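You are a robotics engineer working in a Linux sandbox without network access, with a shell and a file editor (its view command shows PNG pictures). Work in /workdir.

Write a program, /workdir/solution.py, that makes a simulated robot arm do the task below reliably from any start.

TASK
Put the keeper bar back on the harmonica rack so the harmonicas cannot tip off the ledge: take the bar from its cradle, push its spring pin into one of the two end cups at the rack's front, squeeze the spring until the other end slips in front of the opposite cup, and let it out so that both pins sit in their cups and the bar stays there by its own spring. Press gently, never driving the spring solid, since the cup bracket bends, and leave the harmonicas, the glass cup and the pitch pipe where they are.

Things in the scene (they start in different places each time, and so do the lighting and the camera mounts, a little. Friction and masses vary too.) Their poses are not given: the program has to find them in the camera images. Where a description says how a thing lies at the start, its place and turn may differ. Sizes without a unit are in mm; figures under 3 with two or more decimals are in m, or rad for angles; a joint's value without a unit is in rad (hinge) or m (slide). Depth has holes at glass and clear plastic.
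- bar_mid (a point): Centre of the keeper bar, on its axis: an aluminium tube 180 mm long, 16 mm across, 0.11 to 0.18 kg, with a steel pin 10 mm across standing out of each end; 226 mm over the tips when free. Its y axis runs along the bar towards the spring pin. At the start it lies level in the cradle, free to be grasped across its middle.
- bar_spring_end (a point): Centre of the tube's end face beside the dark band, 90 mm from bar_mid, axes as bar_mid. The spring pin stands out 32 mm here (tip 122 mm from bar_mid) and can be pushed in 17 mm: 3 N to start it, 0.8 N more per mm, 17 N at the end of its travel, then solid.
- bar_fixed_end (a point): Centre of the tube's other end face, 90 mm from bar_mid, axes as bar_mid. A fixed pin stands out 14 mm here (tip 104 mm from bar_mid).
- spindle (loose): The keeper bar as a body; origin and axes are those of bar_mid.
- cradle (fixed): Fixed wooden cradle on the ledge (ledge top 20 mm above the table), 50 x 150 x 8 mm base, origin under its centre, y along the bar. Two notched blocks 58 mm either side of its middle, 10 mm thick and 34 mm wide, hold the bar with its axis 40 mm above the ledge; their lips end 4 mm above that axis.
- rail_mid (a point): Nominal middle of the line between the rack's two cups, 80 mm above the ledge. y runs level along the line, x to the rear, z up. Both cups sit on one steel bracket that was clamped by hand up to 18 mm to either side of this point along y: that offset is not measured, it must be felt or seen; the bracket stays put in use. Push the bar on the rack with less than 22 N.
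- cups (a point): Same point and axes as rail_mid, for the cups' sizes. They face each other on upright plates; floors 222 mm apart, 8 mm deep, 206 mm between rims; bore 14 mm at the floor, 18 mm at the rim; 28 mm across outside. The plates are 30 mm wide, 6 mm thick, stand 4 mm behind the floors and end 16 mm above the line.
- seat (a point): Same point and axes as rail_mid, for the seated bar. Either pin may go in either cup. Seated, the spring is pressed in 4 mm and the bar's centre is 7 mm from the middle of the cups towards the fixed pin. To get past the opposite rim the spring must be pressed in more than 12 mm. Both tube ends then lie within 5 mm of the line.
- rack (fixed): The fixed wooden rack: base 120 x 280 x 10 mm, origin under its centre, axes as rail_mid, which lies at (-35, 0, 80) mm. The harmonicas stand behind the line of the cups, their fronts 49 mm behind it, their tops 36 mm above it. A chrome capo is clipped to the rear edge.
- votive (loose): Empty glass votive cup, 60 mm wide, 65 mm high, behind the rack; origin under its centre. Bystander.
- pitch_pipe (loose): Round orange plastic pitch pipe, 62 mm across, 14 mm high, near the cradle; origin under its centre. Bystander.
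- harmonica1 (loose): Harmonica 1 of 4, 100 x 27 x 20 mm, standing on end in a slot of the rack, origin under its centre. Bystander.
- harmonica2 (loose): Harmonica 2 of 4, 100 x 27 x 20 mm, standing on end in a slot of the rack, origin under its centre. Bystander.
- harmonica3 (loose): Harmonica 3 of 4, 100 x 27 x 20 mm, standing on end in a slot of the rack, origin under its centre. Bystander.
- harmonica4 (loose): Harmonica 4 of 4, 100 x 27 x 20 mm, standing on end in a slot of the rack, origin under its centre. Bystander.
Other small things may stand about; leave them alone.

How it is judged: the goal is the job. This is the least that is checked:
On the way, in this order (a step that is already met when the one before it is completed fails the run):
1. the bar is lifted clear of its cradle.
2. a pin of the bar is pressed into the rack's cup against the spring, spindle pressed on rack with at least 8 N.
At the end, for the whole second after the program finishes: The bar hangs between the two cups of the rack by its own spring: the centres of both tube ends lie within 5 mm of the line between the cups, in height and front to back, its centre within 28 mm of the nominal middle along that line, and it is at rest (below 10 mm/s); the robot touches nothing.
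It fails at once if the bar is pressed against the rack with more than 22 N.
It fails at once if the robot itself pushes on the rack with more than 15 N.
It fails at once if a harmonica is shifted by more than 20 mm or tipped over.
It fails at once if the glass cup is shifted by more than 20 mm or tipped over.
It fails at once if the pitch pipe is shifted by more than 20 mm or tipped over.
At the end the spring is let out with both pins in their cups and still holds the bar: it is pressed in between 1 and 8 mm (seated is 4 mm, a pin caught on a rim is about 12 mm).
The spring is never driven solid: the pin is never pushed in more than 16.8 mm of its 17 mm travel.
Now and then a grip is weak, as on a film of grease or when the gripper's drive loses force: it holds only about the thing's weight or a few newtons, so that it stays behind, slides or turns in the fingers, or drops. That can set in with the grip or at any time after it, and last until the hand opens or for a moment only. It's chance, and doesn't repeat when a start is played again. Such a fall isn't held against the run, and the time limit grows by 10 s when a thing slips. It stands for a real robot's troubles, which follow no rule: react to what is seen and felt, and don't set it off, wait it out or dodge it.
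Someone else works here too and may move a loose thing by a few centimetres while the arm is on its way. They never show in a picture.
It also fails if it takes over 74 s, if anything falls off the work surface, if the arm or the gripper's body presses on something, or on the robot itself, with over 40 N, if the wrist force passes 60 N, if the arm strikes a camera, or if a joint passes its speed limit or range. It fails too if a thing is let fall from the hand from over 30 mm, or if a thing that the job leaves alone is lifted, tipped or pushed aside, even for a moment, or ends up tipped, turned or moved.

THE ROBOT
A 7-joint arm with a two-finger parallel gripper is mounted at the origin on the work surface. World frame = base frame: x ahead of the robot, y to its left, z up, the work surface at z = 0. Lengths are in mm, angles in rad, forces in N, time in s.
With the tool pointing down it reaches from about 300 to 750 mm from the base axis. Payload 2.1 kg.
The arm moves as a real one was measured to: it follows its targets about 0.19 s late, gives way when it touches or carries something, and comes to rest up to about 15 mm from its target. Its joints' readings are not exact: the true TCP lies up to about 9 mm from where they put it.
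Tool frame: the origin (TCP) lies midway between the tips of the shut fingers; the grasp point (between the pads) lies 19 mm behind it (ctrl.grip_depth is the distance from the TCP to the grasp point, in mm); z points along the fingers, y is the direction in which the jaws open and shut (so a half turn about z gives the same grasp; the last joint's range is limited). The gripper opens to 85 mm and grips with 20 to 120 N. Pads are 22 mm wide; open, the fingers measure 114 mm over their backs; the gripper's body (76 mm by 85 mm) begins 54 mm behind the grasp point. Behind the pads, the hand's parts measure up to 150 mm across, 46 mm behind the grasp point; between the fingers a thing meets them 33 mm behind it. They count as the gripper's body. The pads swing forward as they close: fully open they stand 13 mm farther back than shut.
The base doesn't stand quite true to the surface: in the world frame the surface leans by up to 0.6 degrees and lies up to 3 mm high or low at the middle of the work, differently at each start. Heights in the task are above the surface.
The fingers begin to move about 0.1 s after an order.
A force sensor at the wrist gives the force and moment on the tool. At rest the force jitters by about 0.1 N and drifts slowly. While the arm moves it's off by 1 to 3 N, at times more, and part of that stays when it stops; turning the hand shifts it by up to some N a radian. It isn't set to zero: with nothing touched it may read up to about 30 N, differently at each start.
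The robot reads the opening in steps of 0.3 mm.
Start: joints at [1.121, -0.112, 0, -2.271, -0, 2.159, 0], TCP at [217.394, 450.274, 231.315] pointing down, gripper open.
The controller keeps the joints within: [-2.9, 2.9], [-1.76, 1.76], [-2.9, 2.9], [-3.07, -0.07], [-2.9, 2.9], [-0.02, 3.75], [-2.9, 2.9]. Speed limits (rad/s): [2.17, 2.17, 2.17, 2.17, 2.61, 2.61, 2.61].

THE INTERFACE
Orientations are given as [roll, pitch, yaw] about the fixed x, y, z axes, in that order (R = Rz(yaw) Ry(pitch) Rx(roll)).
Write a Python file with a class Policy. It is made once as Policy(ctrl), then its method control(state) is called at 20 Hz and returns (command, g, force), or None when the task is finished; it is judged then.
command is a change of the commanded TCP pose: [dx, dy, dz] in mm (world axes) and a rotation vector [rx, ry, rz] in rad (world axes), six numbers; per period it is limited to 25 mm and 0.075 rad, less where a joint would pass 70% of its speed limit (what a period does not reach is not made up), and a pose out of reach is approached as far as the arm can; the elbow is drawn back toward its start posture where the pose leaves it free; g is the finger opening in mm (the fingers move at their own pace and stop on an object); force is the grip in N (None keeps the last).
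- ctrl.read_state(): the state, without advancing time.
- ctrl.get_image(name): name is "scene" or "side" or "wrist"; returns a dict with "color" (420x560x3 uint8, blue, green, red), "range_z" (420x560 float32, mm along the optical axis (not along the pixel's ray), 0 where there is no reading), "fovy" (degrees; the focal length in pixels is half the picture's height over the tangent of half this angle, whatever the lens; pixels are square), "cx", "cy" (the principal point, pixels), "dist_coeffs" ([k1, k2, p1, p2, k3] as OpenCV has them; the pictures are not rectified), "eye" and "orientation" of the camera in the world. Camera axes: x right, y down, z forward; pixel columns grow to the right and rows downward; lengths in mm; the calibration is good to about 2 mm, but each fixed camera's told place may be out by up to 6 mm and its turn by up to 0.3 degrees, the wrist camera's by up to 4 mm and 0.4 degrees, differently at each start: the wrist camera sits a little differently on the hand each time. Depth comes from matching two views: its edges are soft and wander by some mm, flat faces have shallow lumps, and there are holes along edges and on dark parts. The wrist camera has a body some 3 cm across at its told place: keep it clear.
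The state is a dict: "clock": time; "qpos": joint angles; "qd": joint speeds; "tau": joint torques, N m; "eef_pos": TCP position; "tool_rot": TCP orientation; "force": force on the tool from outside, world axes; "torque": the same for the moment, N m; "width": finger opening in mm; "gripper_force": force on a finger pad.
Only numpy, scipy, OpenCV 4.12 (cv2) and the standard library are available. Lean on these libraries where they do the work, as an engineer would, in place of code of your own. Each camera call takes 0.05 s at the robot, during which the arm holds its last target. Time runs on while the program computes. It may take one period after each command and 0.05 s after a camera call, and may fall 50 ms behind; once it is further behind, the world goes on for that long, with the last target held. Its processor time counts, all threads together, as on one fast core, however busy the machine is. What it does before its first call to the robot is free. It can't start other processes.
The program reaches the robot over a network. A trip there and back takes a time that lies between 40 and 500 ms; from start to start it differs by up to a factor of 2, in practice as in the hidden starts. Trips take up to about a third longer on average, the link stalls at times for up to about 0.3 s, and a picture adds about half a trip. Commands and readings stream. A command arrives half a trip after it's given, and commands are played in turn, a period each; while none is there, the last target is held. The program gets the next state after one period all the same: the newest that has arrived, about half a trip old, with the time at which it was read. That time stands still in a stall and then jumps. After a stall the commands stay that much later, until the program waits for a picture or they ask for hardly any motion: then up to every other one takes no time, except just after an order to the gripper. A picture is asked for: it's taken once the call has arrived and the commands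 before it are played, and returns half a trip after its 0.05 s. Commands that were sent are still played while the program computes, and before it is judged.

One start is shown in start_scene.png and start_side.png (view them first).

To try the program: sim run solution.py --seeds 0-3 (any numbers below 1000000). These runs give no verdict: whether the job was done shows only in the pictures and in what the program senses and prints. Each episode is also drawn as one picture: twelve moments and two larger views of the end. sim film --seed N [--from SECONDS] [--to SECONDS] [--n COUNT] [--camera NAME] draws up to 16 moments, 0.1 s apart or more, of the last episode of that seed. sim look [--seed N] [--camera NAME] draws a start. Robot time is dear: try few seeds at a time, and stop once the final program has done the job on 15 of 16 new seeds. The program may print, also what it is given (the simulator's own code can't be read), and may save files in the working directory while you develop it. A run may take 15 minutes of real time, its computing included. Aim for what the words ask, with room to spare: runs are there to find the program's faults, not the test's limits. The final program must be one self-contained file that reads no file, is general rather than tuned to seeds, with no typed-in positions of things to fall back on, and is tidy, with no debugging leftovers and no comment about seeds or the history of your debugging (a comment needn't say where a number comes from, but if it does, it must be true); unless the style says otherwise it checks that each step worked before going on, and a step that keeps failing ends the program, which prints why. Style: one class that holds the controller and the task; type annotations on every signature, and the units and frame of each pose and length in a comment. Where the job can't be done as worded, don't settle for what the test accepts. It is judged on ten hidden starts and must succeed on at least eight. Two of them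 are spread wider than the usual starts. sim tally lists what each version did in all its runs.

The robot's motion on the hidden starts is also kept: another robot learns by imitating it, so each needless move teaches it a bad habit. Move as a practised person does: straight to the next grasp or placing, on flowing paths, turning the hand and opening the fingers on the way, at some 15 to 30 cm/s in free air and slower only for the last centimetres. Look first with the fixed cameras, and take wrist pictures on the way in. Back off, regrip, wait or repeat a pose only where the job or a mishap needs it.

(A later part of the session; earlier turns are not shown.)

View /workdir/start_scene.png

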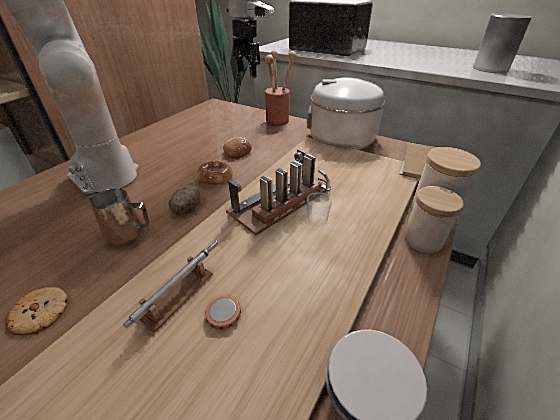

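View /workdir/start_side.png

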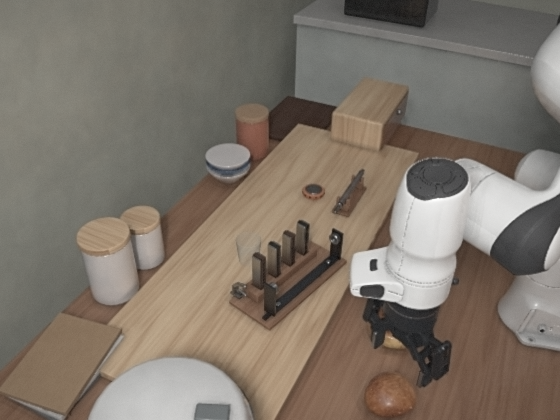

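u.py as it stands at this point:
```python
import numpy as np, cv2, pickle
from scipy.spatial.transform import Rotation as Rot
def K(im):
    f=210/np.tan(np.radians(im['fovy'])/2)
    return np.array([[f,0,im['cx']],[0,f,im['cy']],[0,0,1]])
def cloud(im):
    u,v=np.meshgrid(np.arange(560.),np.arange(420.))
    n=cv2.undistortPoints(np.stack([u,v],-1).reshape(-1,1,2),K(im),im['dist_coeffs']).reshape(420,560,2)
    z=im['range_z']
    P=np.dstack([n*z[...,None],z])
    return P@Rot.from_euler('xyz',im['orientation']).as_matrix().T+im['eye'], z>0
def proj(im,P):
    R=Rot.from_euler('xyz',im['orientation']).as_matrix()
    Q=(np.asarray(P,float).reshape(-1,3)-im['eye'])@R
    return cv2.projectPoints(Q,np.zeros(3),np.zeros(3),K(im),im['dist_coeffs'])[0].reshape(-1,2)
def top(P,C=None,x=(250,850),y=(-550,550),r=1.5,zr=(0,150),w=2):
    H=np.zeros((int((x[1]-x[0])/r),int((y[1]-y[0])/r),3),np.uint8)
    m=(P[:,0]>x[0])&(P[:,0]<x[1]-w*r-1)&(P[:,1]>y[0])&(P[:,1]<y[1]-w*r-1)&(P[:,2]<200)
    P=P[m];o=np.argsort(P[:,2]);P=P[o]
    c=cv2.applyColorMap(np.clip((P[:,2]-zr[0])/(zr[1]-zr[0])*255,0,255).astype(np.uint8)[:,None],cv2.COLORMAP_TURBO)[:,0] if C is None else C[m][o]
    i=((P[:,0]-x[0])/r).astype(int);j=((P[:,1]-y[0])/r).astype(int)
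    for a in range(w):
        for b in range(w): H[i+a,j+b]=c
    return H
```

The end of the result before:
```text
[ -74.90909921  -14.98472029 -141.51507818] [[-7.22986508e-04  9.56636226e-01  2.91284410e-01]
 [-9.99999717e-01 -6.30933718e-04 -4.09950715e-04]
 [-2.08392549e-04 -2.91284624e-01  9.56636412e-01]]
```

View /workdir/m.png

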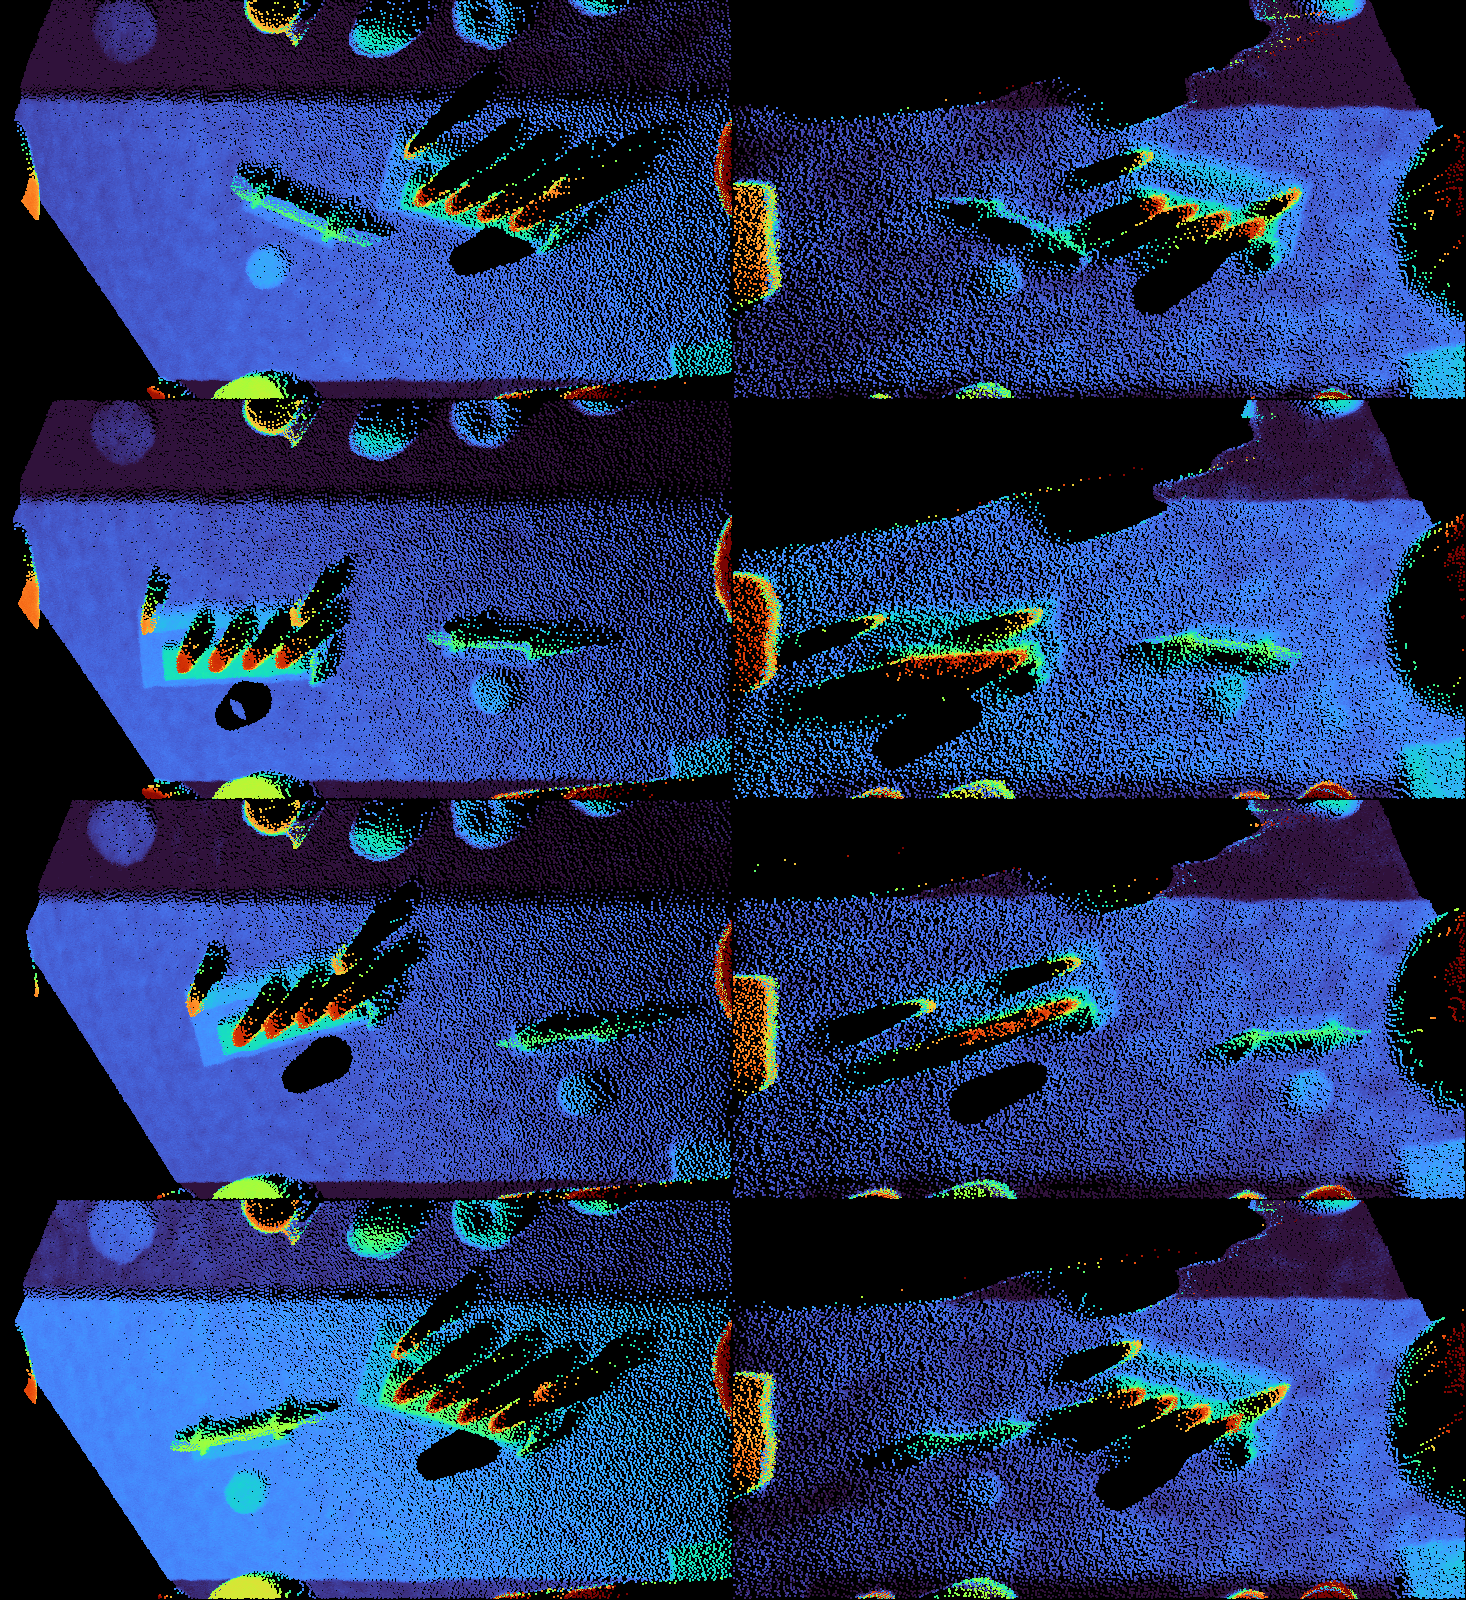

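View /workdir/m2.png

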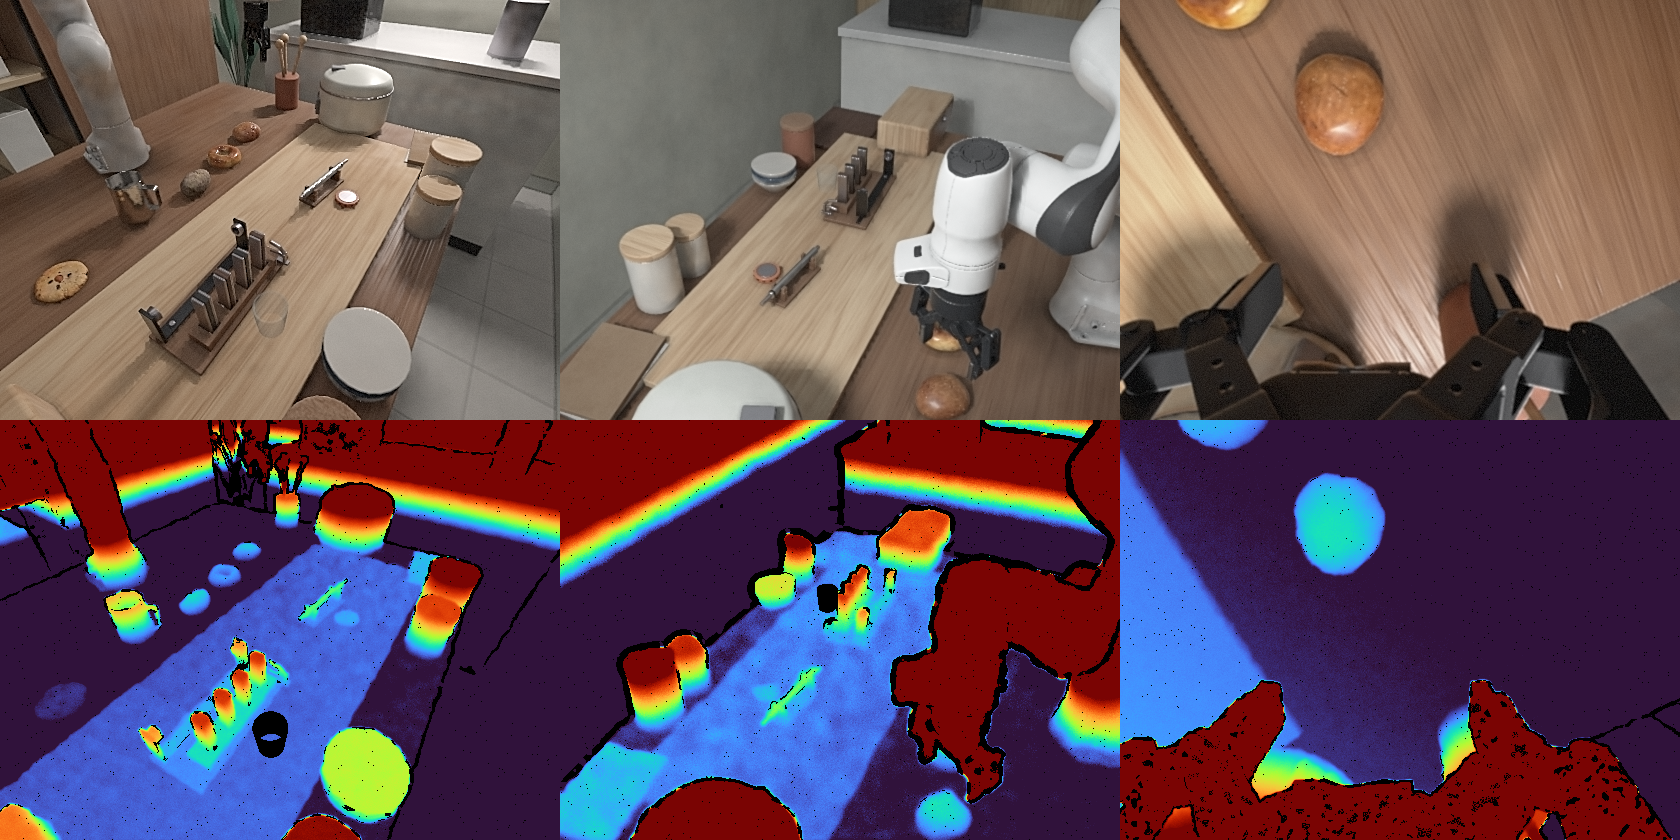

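```bash
cd /workdir; cat > ex.py <<'E'
import numpy as np, pickle
from scipy.spatial.transform import Rotation as Rot
def down(yaw): return Rot.from_euler('xyz',[np.pi,0,yaw])
class Policy:
    def __init__(s,ctrl):
        s.c=ctrl; s.g=s.run(); s.log=[]; s.ims=[]; s.w=85; s.p=None
    def control(s,st):
        s.st=st
        if s.p is None: s.p=st['eef_pos'].copy(); s.R=Rot.from_euler('xyz',st['tool_rot'])
        r=next(s.g,None)
        s.log.append((st,s.p.copy(),s.R.as_rotvec()))
        if r is None: pickle.dump((s.log,s.ims),open('/workdir/data/ex1.pkl','wb'))
        return r
    def to(s,p,R):
        d=np.r_[p-s.p,(R*s.R.inv()).as_rotvec()]; s.p=np.array(p,float); s.R=R
        return d,s.w,80
    def mv(s,p,R,T,lin=False):
        p0,R0=s.p.copy(),s.R; rv=(R*R0.inv()).as_rotvec(); n=int(T*20)
        for i in range(1,n+1):
            u=i/n; u=u if lin else u*u*(3-2*u)
            yield s.to(p0+u*(np.array(p)-p0),Rot.from_rotvec(rv*u)*R0)
    def wait(s,T):
        for i in range(int(T*20)): yield s.to(s.p,s.R)
    def pic(s): s.ims.append((s.c.get_image('wrist'),s.c.read_state()))
    def run(s):
        R=down(np.pi/2+.1)
        yield from s.mv([600,270,200],R,2); s.pic()
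        yield from s.wait(.8); s.pic()
        yield from s.mv([605,230,130],R,1); 
        yield from s.wait(.8); s.pic()
        yield from s.mv([580,-130,260],down(np.pi/2-.07),2); s.pic()
        yield from s.wait(.8); s.pic()
        yield from s.mv([580,-170,200],s.R,1); yield from s.wait(.8); s.pic()
        yield from s.mv([560,-217,160],s.R,1); yield from s.wait(.8); s.pic()
        for ax in range(3):
            e=np.eye(3)[ax]
            yield from s.mv(s.p+e*12,s.R,1.5,True); yield from s.wait(.5)
            yield from s.mv(s.p-e*12,s.R,1.5,True); yield from s.wait(.5)
        s.w=16
        yield from s.wait(1); s.pic()
E
sim run ex.py --seeds 1
cat >> u.py <<'E'
def plot(t,Ys,labels,fn,W=1500,h=200):
    out=[]
    cols=[(0,0,255),(0,160,0),(255,0,0),(0,0,0),(200,0,200),(0,160,200)]
    t=np.asarray(t)
    for Y,l in zip(Ys,labels):
        Y=np.asarray(Y,float).reshape(len(t),-1); I=np.full((h,W,3),255,np.uint8)
        lo,hi=np.nanmin(Y),np.nanmax(Y); hi+=1e-6
        X=(t-t[0])/(t[-1]-t[0])*(W-70)+60
        f=lambda y:(h-12-(y-lo)/(hi-lo)*(h-24))
        st=10**np.floor(np.log10((hi-lo)/3)); st*=(1 if (hi-lo)/st<9 else 2 if (hi-lo)/st<18 else 5)
        for y in np.arange(np.ceil(lo/st)*st,hi,st):
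            cv2.line(I,(60,int(f(y))),(W,int(f(y))),(220,)*3); cv2.putText(I,f'{y:.3g}',(2,int(f(y))+4),0,.4,(0,0,0))
        for s in range(int(np.ceil(t[0])),int(t[-1])+1):
            x=int((s-t[0])/(t[-1]-t[0])*(W-70)+60); cv2.line(I,(x,0),(x,h),(220,)*3); cv2.putText(I,str(s),(x,h-2),0,.4,(0,0,0))
        for k in range(Y.shape[1]): cv2.polylines(I,[(np.c_[X,f(Y[:,k])]*8).astype(np.int32)],False,cols[k%6],1,cv2.LINE_AA,3)
        cv2.putText(I,l,(70,14),0,.5,(0,0,0)); I[-1]=0; out.append(I)
    cv2.imwrite(fn,np.vstack(out))
E
python3 -c "
from u import *
log,ims=pickle.load(open('data/ex1.pkl','rb'))
I=[i['color'] for i,s in ims]
D=[cv2.applyColorMap(np.clip(cloud(i)[0][...,2]*1.7,0,255).astype(np.uint8),cv2.COLORMAP_TURBO)*(i['range_z']>0)[...,None] for i,s in ims]
cv2.imwrite('m.png',np.vstack([np.hstack(I[:4]),np.hstack(D[:4]),np.hstack(I[4:]),np.hstack(D[4:])]))
t=np.array([l[0]['clock'] for l in log]);P=np.array([l[0]['eef_pos'] for l in log]);C=np.array([l[1] for l in log])
E=np.array([(Rot.from_euler('xyz',l[0]['tool_rot'])*Rot.from_rotvec(l[2]).inv()).as_rotvec() for l in log])
plot(t,[np.clip(P-C,-20,20),np.clip(np.degrees(E),-3,3),[l[0]['force'] for l in log],[l[0]['torque'] for l in log],np.clip(np.c_[P-C[-1],C-C[-1]],-10,20),np.diff(t,prepend=0)],['err','rot','F','T','pos','dt'],'m2.png')
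"
```

View /workdir/m.png

View /workdir/m2.png

```text
seed 1: ran (26.74 s)
  peaks (forces smoothed over 0.04 s; joint_speed as a share of its limit): {'wrist_N': 1.12, 'joint_speed': 0.38}
seed 1 drawn, picture: /workdir/pics/film_5_1.png
1 run
```

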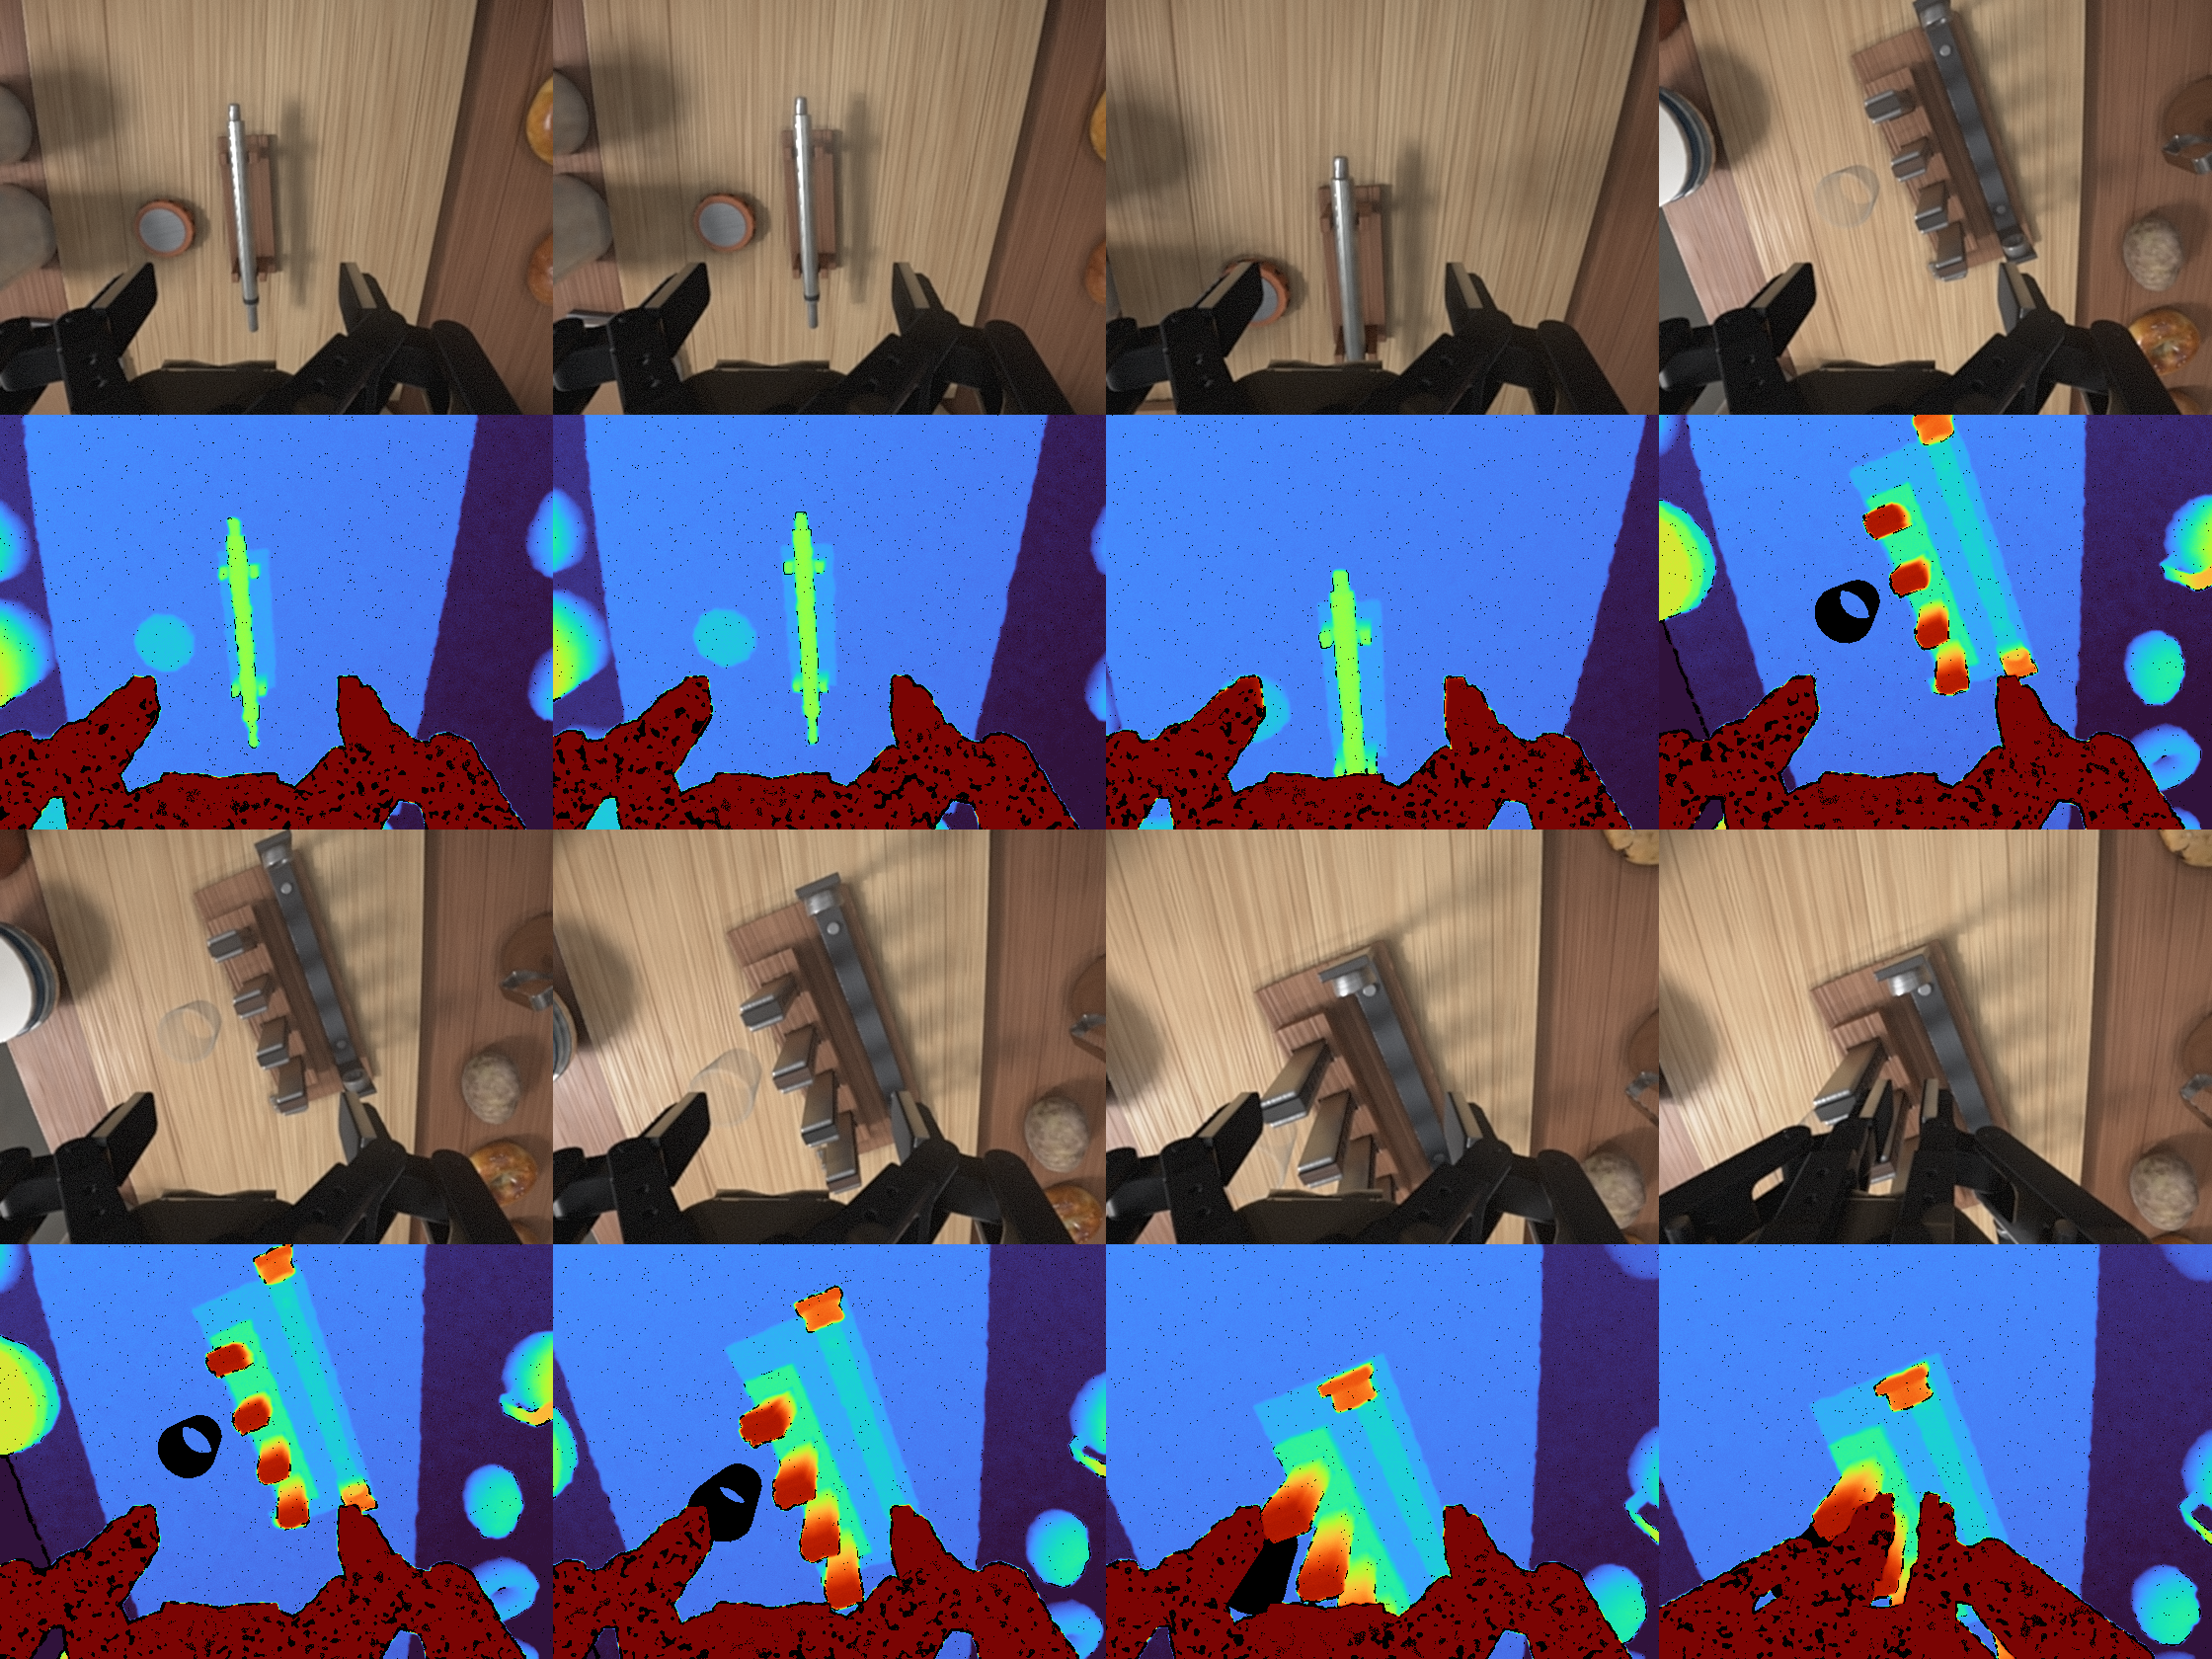

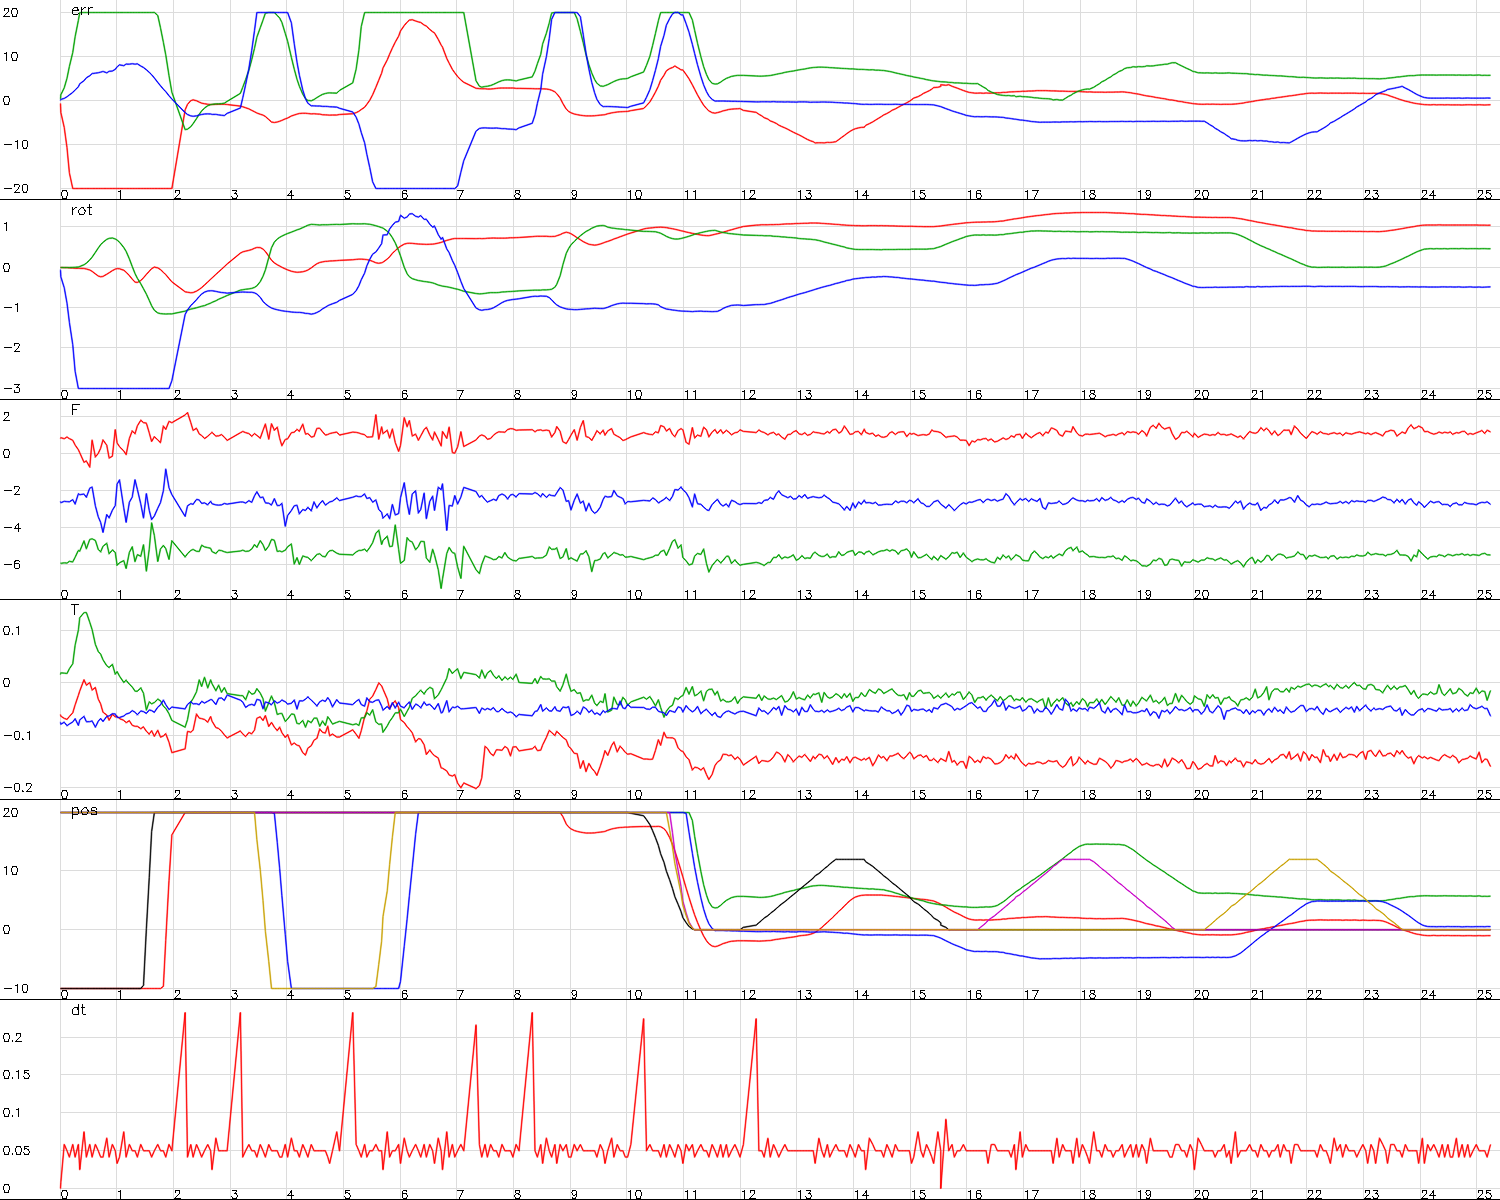

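```bash
cd /workdir; cat >> u.py <<'E'
DH=[(0,333,0),(0,0,-np.pi/2),(0,316,np.pi/2),(82.5,0,np.pi/2),(-82.5,384,-np.pi/2),(0,0,np.pi/2),(88,0,np.pi/2)]
def frames(q):
    T=np.eye(4);o=[]
    for (a,d,al),t in zip(DH,q):
        ca,sa,c,s=np.cos(al),np.sin(al),np.cos(t),np.sin(t)
        T=T@np.array([[c,-s,0,a],[s*ca,c*ca,-sa,-sa*d],[s*sa,c*sa,ca,ca*d],[0,0,0,1]]);o.append(T)
    return o
def jac(q,p):
    F=frames(q); return np.array([np.r_[np.cross(T[:3,2],p-T[:3,3]),T[:3,2]] for T in F]).T
E
cat > a.py <<'E'
from u import *
np.set_printoptions(precision=3,suppress=True,linewidth=150)
log,ims=pickle.load(open('data/ex1.pkl','rb'))
for l in log[::120]:
    st=l[0];T=frames(st['qpos'])[-1]
    print(T[:3,:3].T@(st['eef_pos']-T[:3,3]),Rot.from_matrix(T[:3,:3].T@Rot.from_euler('xyz',st['tool_rot']).as_matrix()).as_rotvec(),st['qpos'])
T=frames(log[0][0]['qpos'])[-1]; off=T[:3,:3].T@(log[0][0]['eef_pos']-T[:3,3])
q0=np.array([1.121,-.112,0,-2.271,0,2.159,0]);q=q0.copy();QT=[]
for st,p,r in log:
    for it in range(8):
        T=frames(q)[-1];x=T[:3,3]+T[:3,:3]@off
        e=np.r_[p-x,(Rot.from_rotvec(r)*Rot.from_matrix(T[:3,:3]).inv()).as_rotvec()]
        J=jac(q,x);Jp=np.linalg.pinv(J);q=q+Jp@e+(np.eye(7)-Jp@J)@(q0-q)*.02
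    QT.append(q)
QT=np.array(QT);Q=np.array([l[0]['qpos'] for l in log]);t=np.array([l[0]['clock'] for l in log]);QD=np.array([l[0]['qd'] for l in log])
tau=np.array([l[0]['tau'] for l in log])
m=t>11.5
plot(t[m],[np.c_[QT[m,j]-Q[m,j][0],Q[m,j]-Q[m,j][0]]*1000 for j in range(7)],range(1,8),'m.png',h=170)
plot(t,[np.c_[np.clip((QT-Q)[:,j]*1000,-30,30),np.clip(QD[:,j]*100,-30,30)] for j in range(7)],range(1,8),'m2.png',h=170)
E
python3 a.py
```

View /workdir/m.png

View /workdir/m2.png

```text
[  0.   -0.  280.4] [ 0. -0.  0.] [ 1.121 -0.11   0.    -2.273  0.     2.159 -0.   ]
[  0.   -0.  280.4] [ 0.  0. -0.] [ 0.18   0.21  -0.161 -1.95   0.052  2.163 -1.558]
[  0.    0.  280.4] [-0.  0. -0.] [-0.304  0.266 -0.063 -1.978  0.038  2.225 -1.879]
[  0.    0.  280.4] [0. 0. 0.] [-0.343  0.275 -0.015 -1.976  0.025  2.228 -1.873]
[  0.    0.  280.4] [-0.  0. -0.] [-0.352  0.263 -0.015 -1.98   0.023  2.229 -1.873]
Traceback (most recent call last):
  File "/workdir/a.py", line 18, in <module>
    plot(t[m],[np.c_[QT[m,j]-Q[m,j][0],Q[m,j]-Q[m,j][0]]*1000 for j in range(7)],range(1,8),'m.png',h=170)
    ~~~~^^^^^^^^^^^^^^^^^^^^^^^^^^^^^^^^^^^^^^^^^^^^^^^^^^^^^^^^^^^^^^^^^^^^^^^^^^^^^^^^^^^^^^^^^^^^^^^^^^
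  File "/workdir/u.py", line 40, in plot
    cv2.putText(I,l,(70,14),0,.5,(0,0,0)); I[-1]=0; out.append(I)
    ~~~~~~~~~~~^^^^^^^^^^^^^^^^^^^^^^^^^^
cv2.error: OpenCV(4.12.0) :-1: error: (-5:Bad argument) in function 'putText'
> Overload resolution failed:
>  - Can't convert object to 'str' for 'text'
>  - Can't convert object to 'str' for 'text'
```

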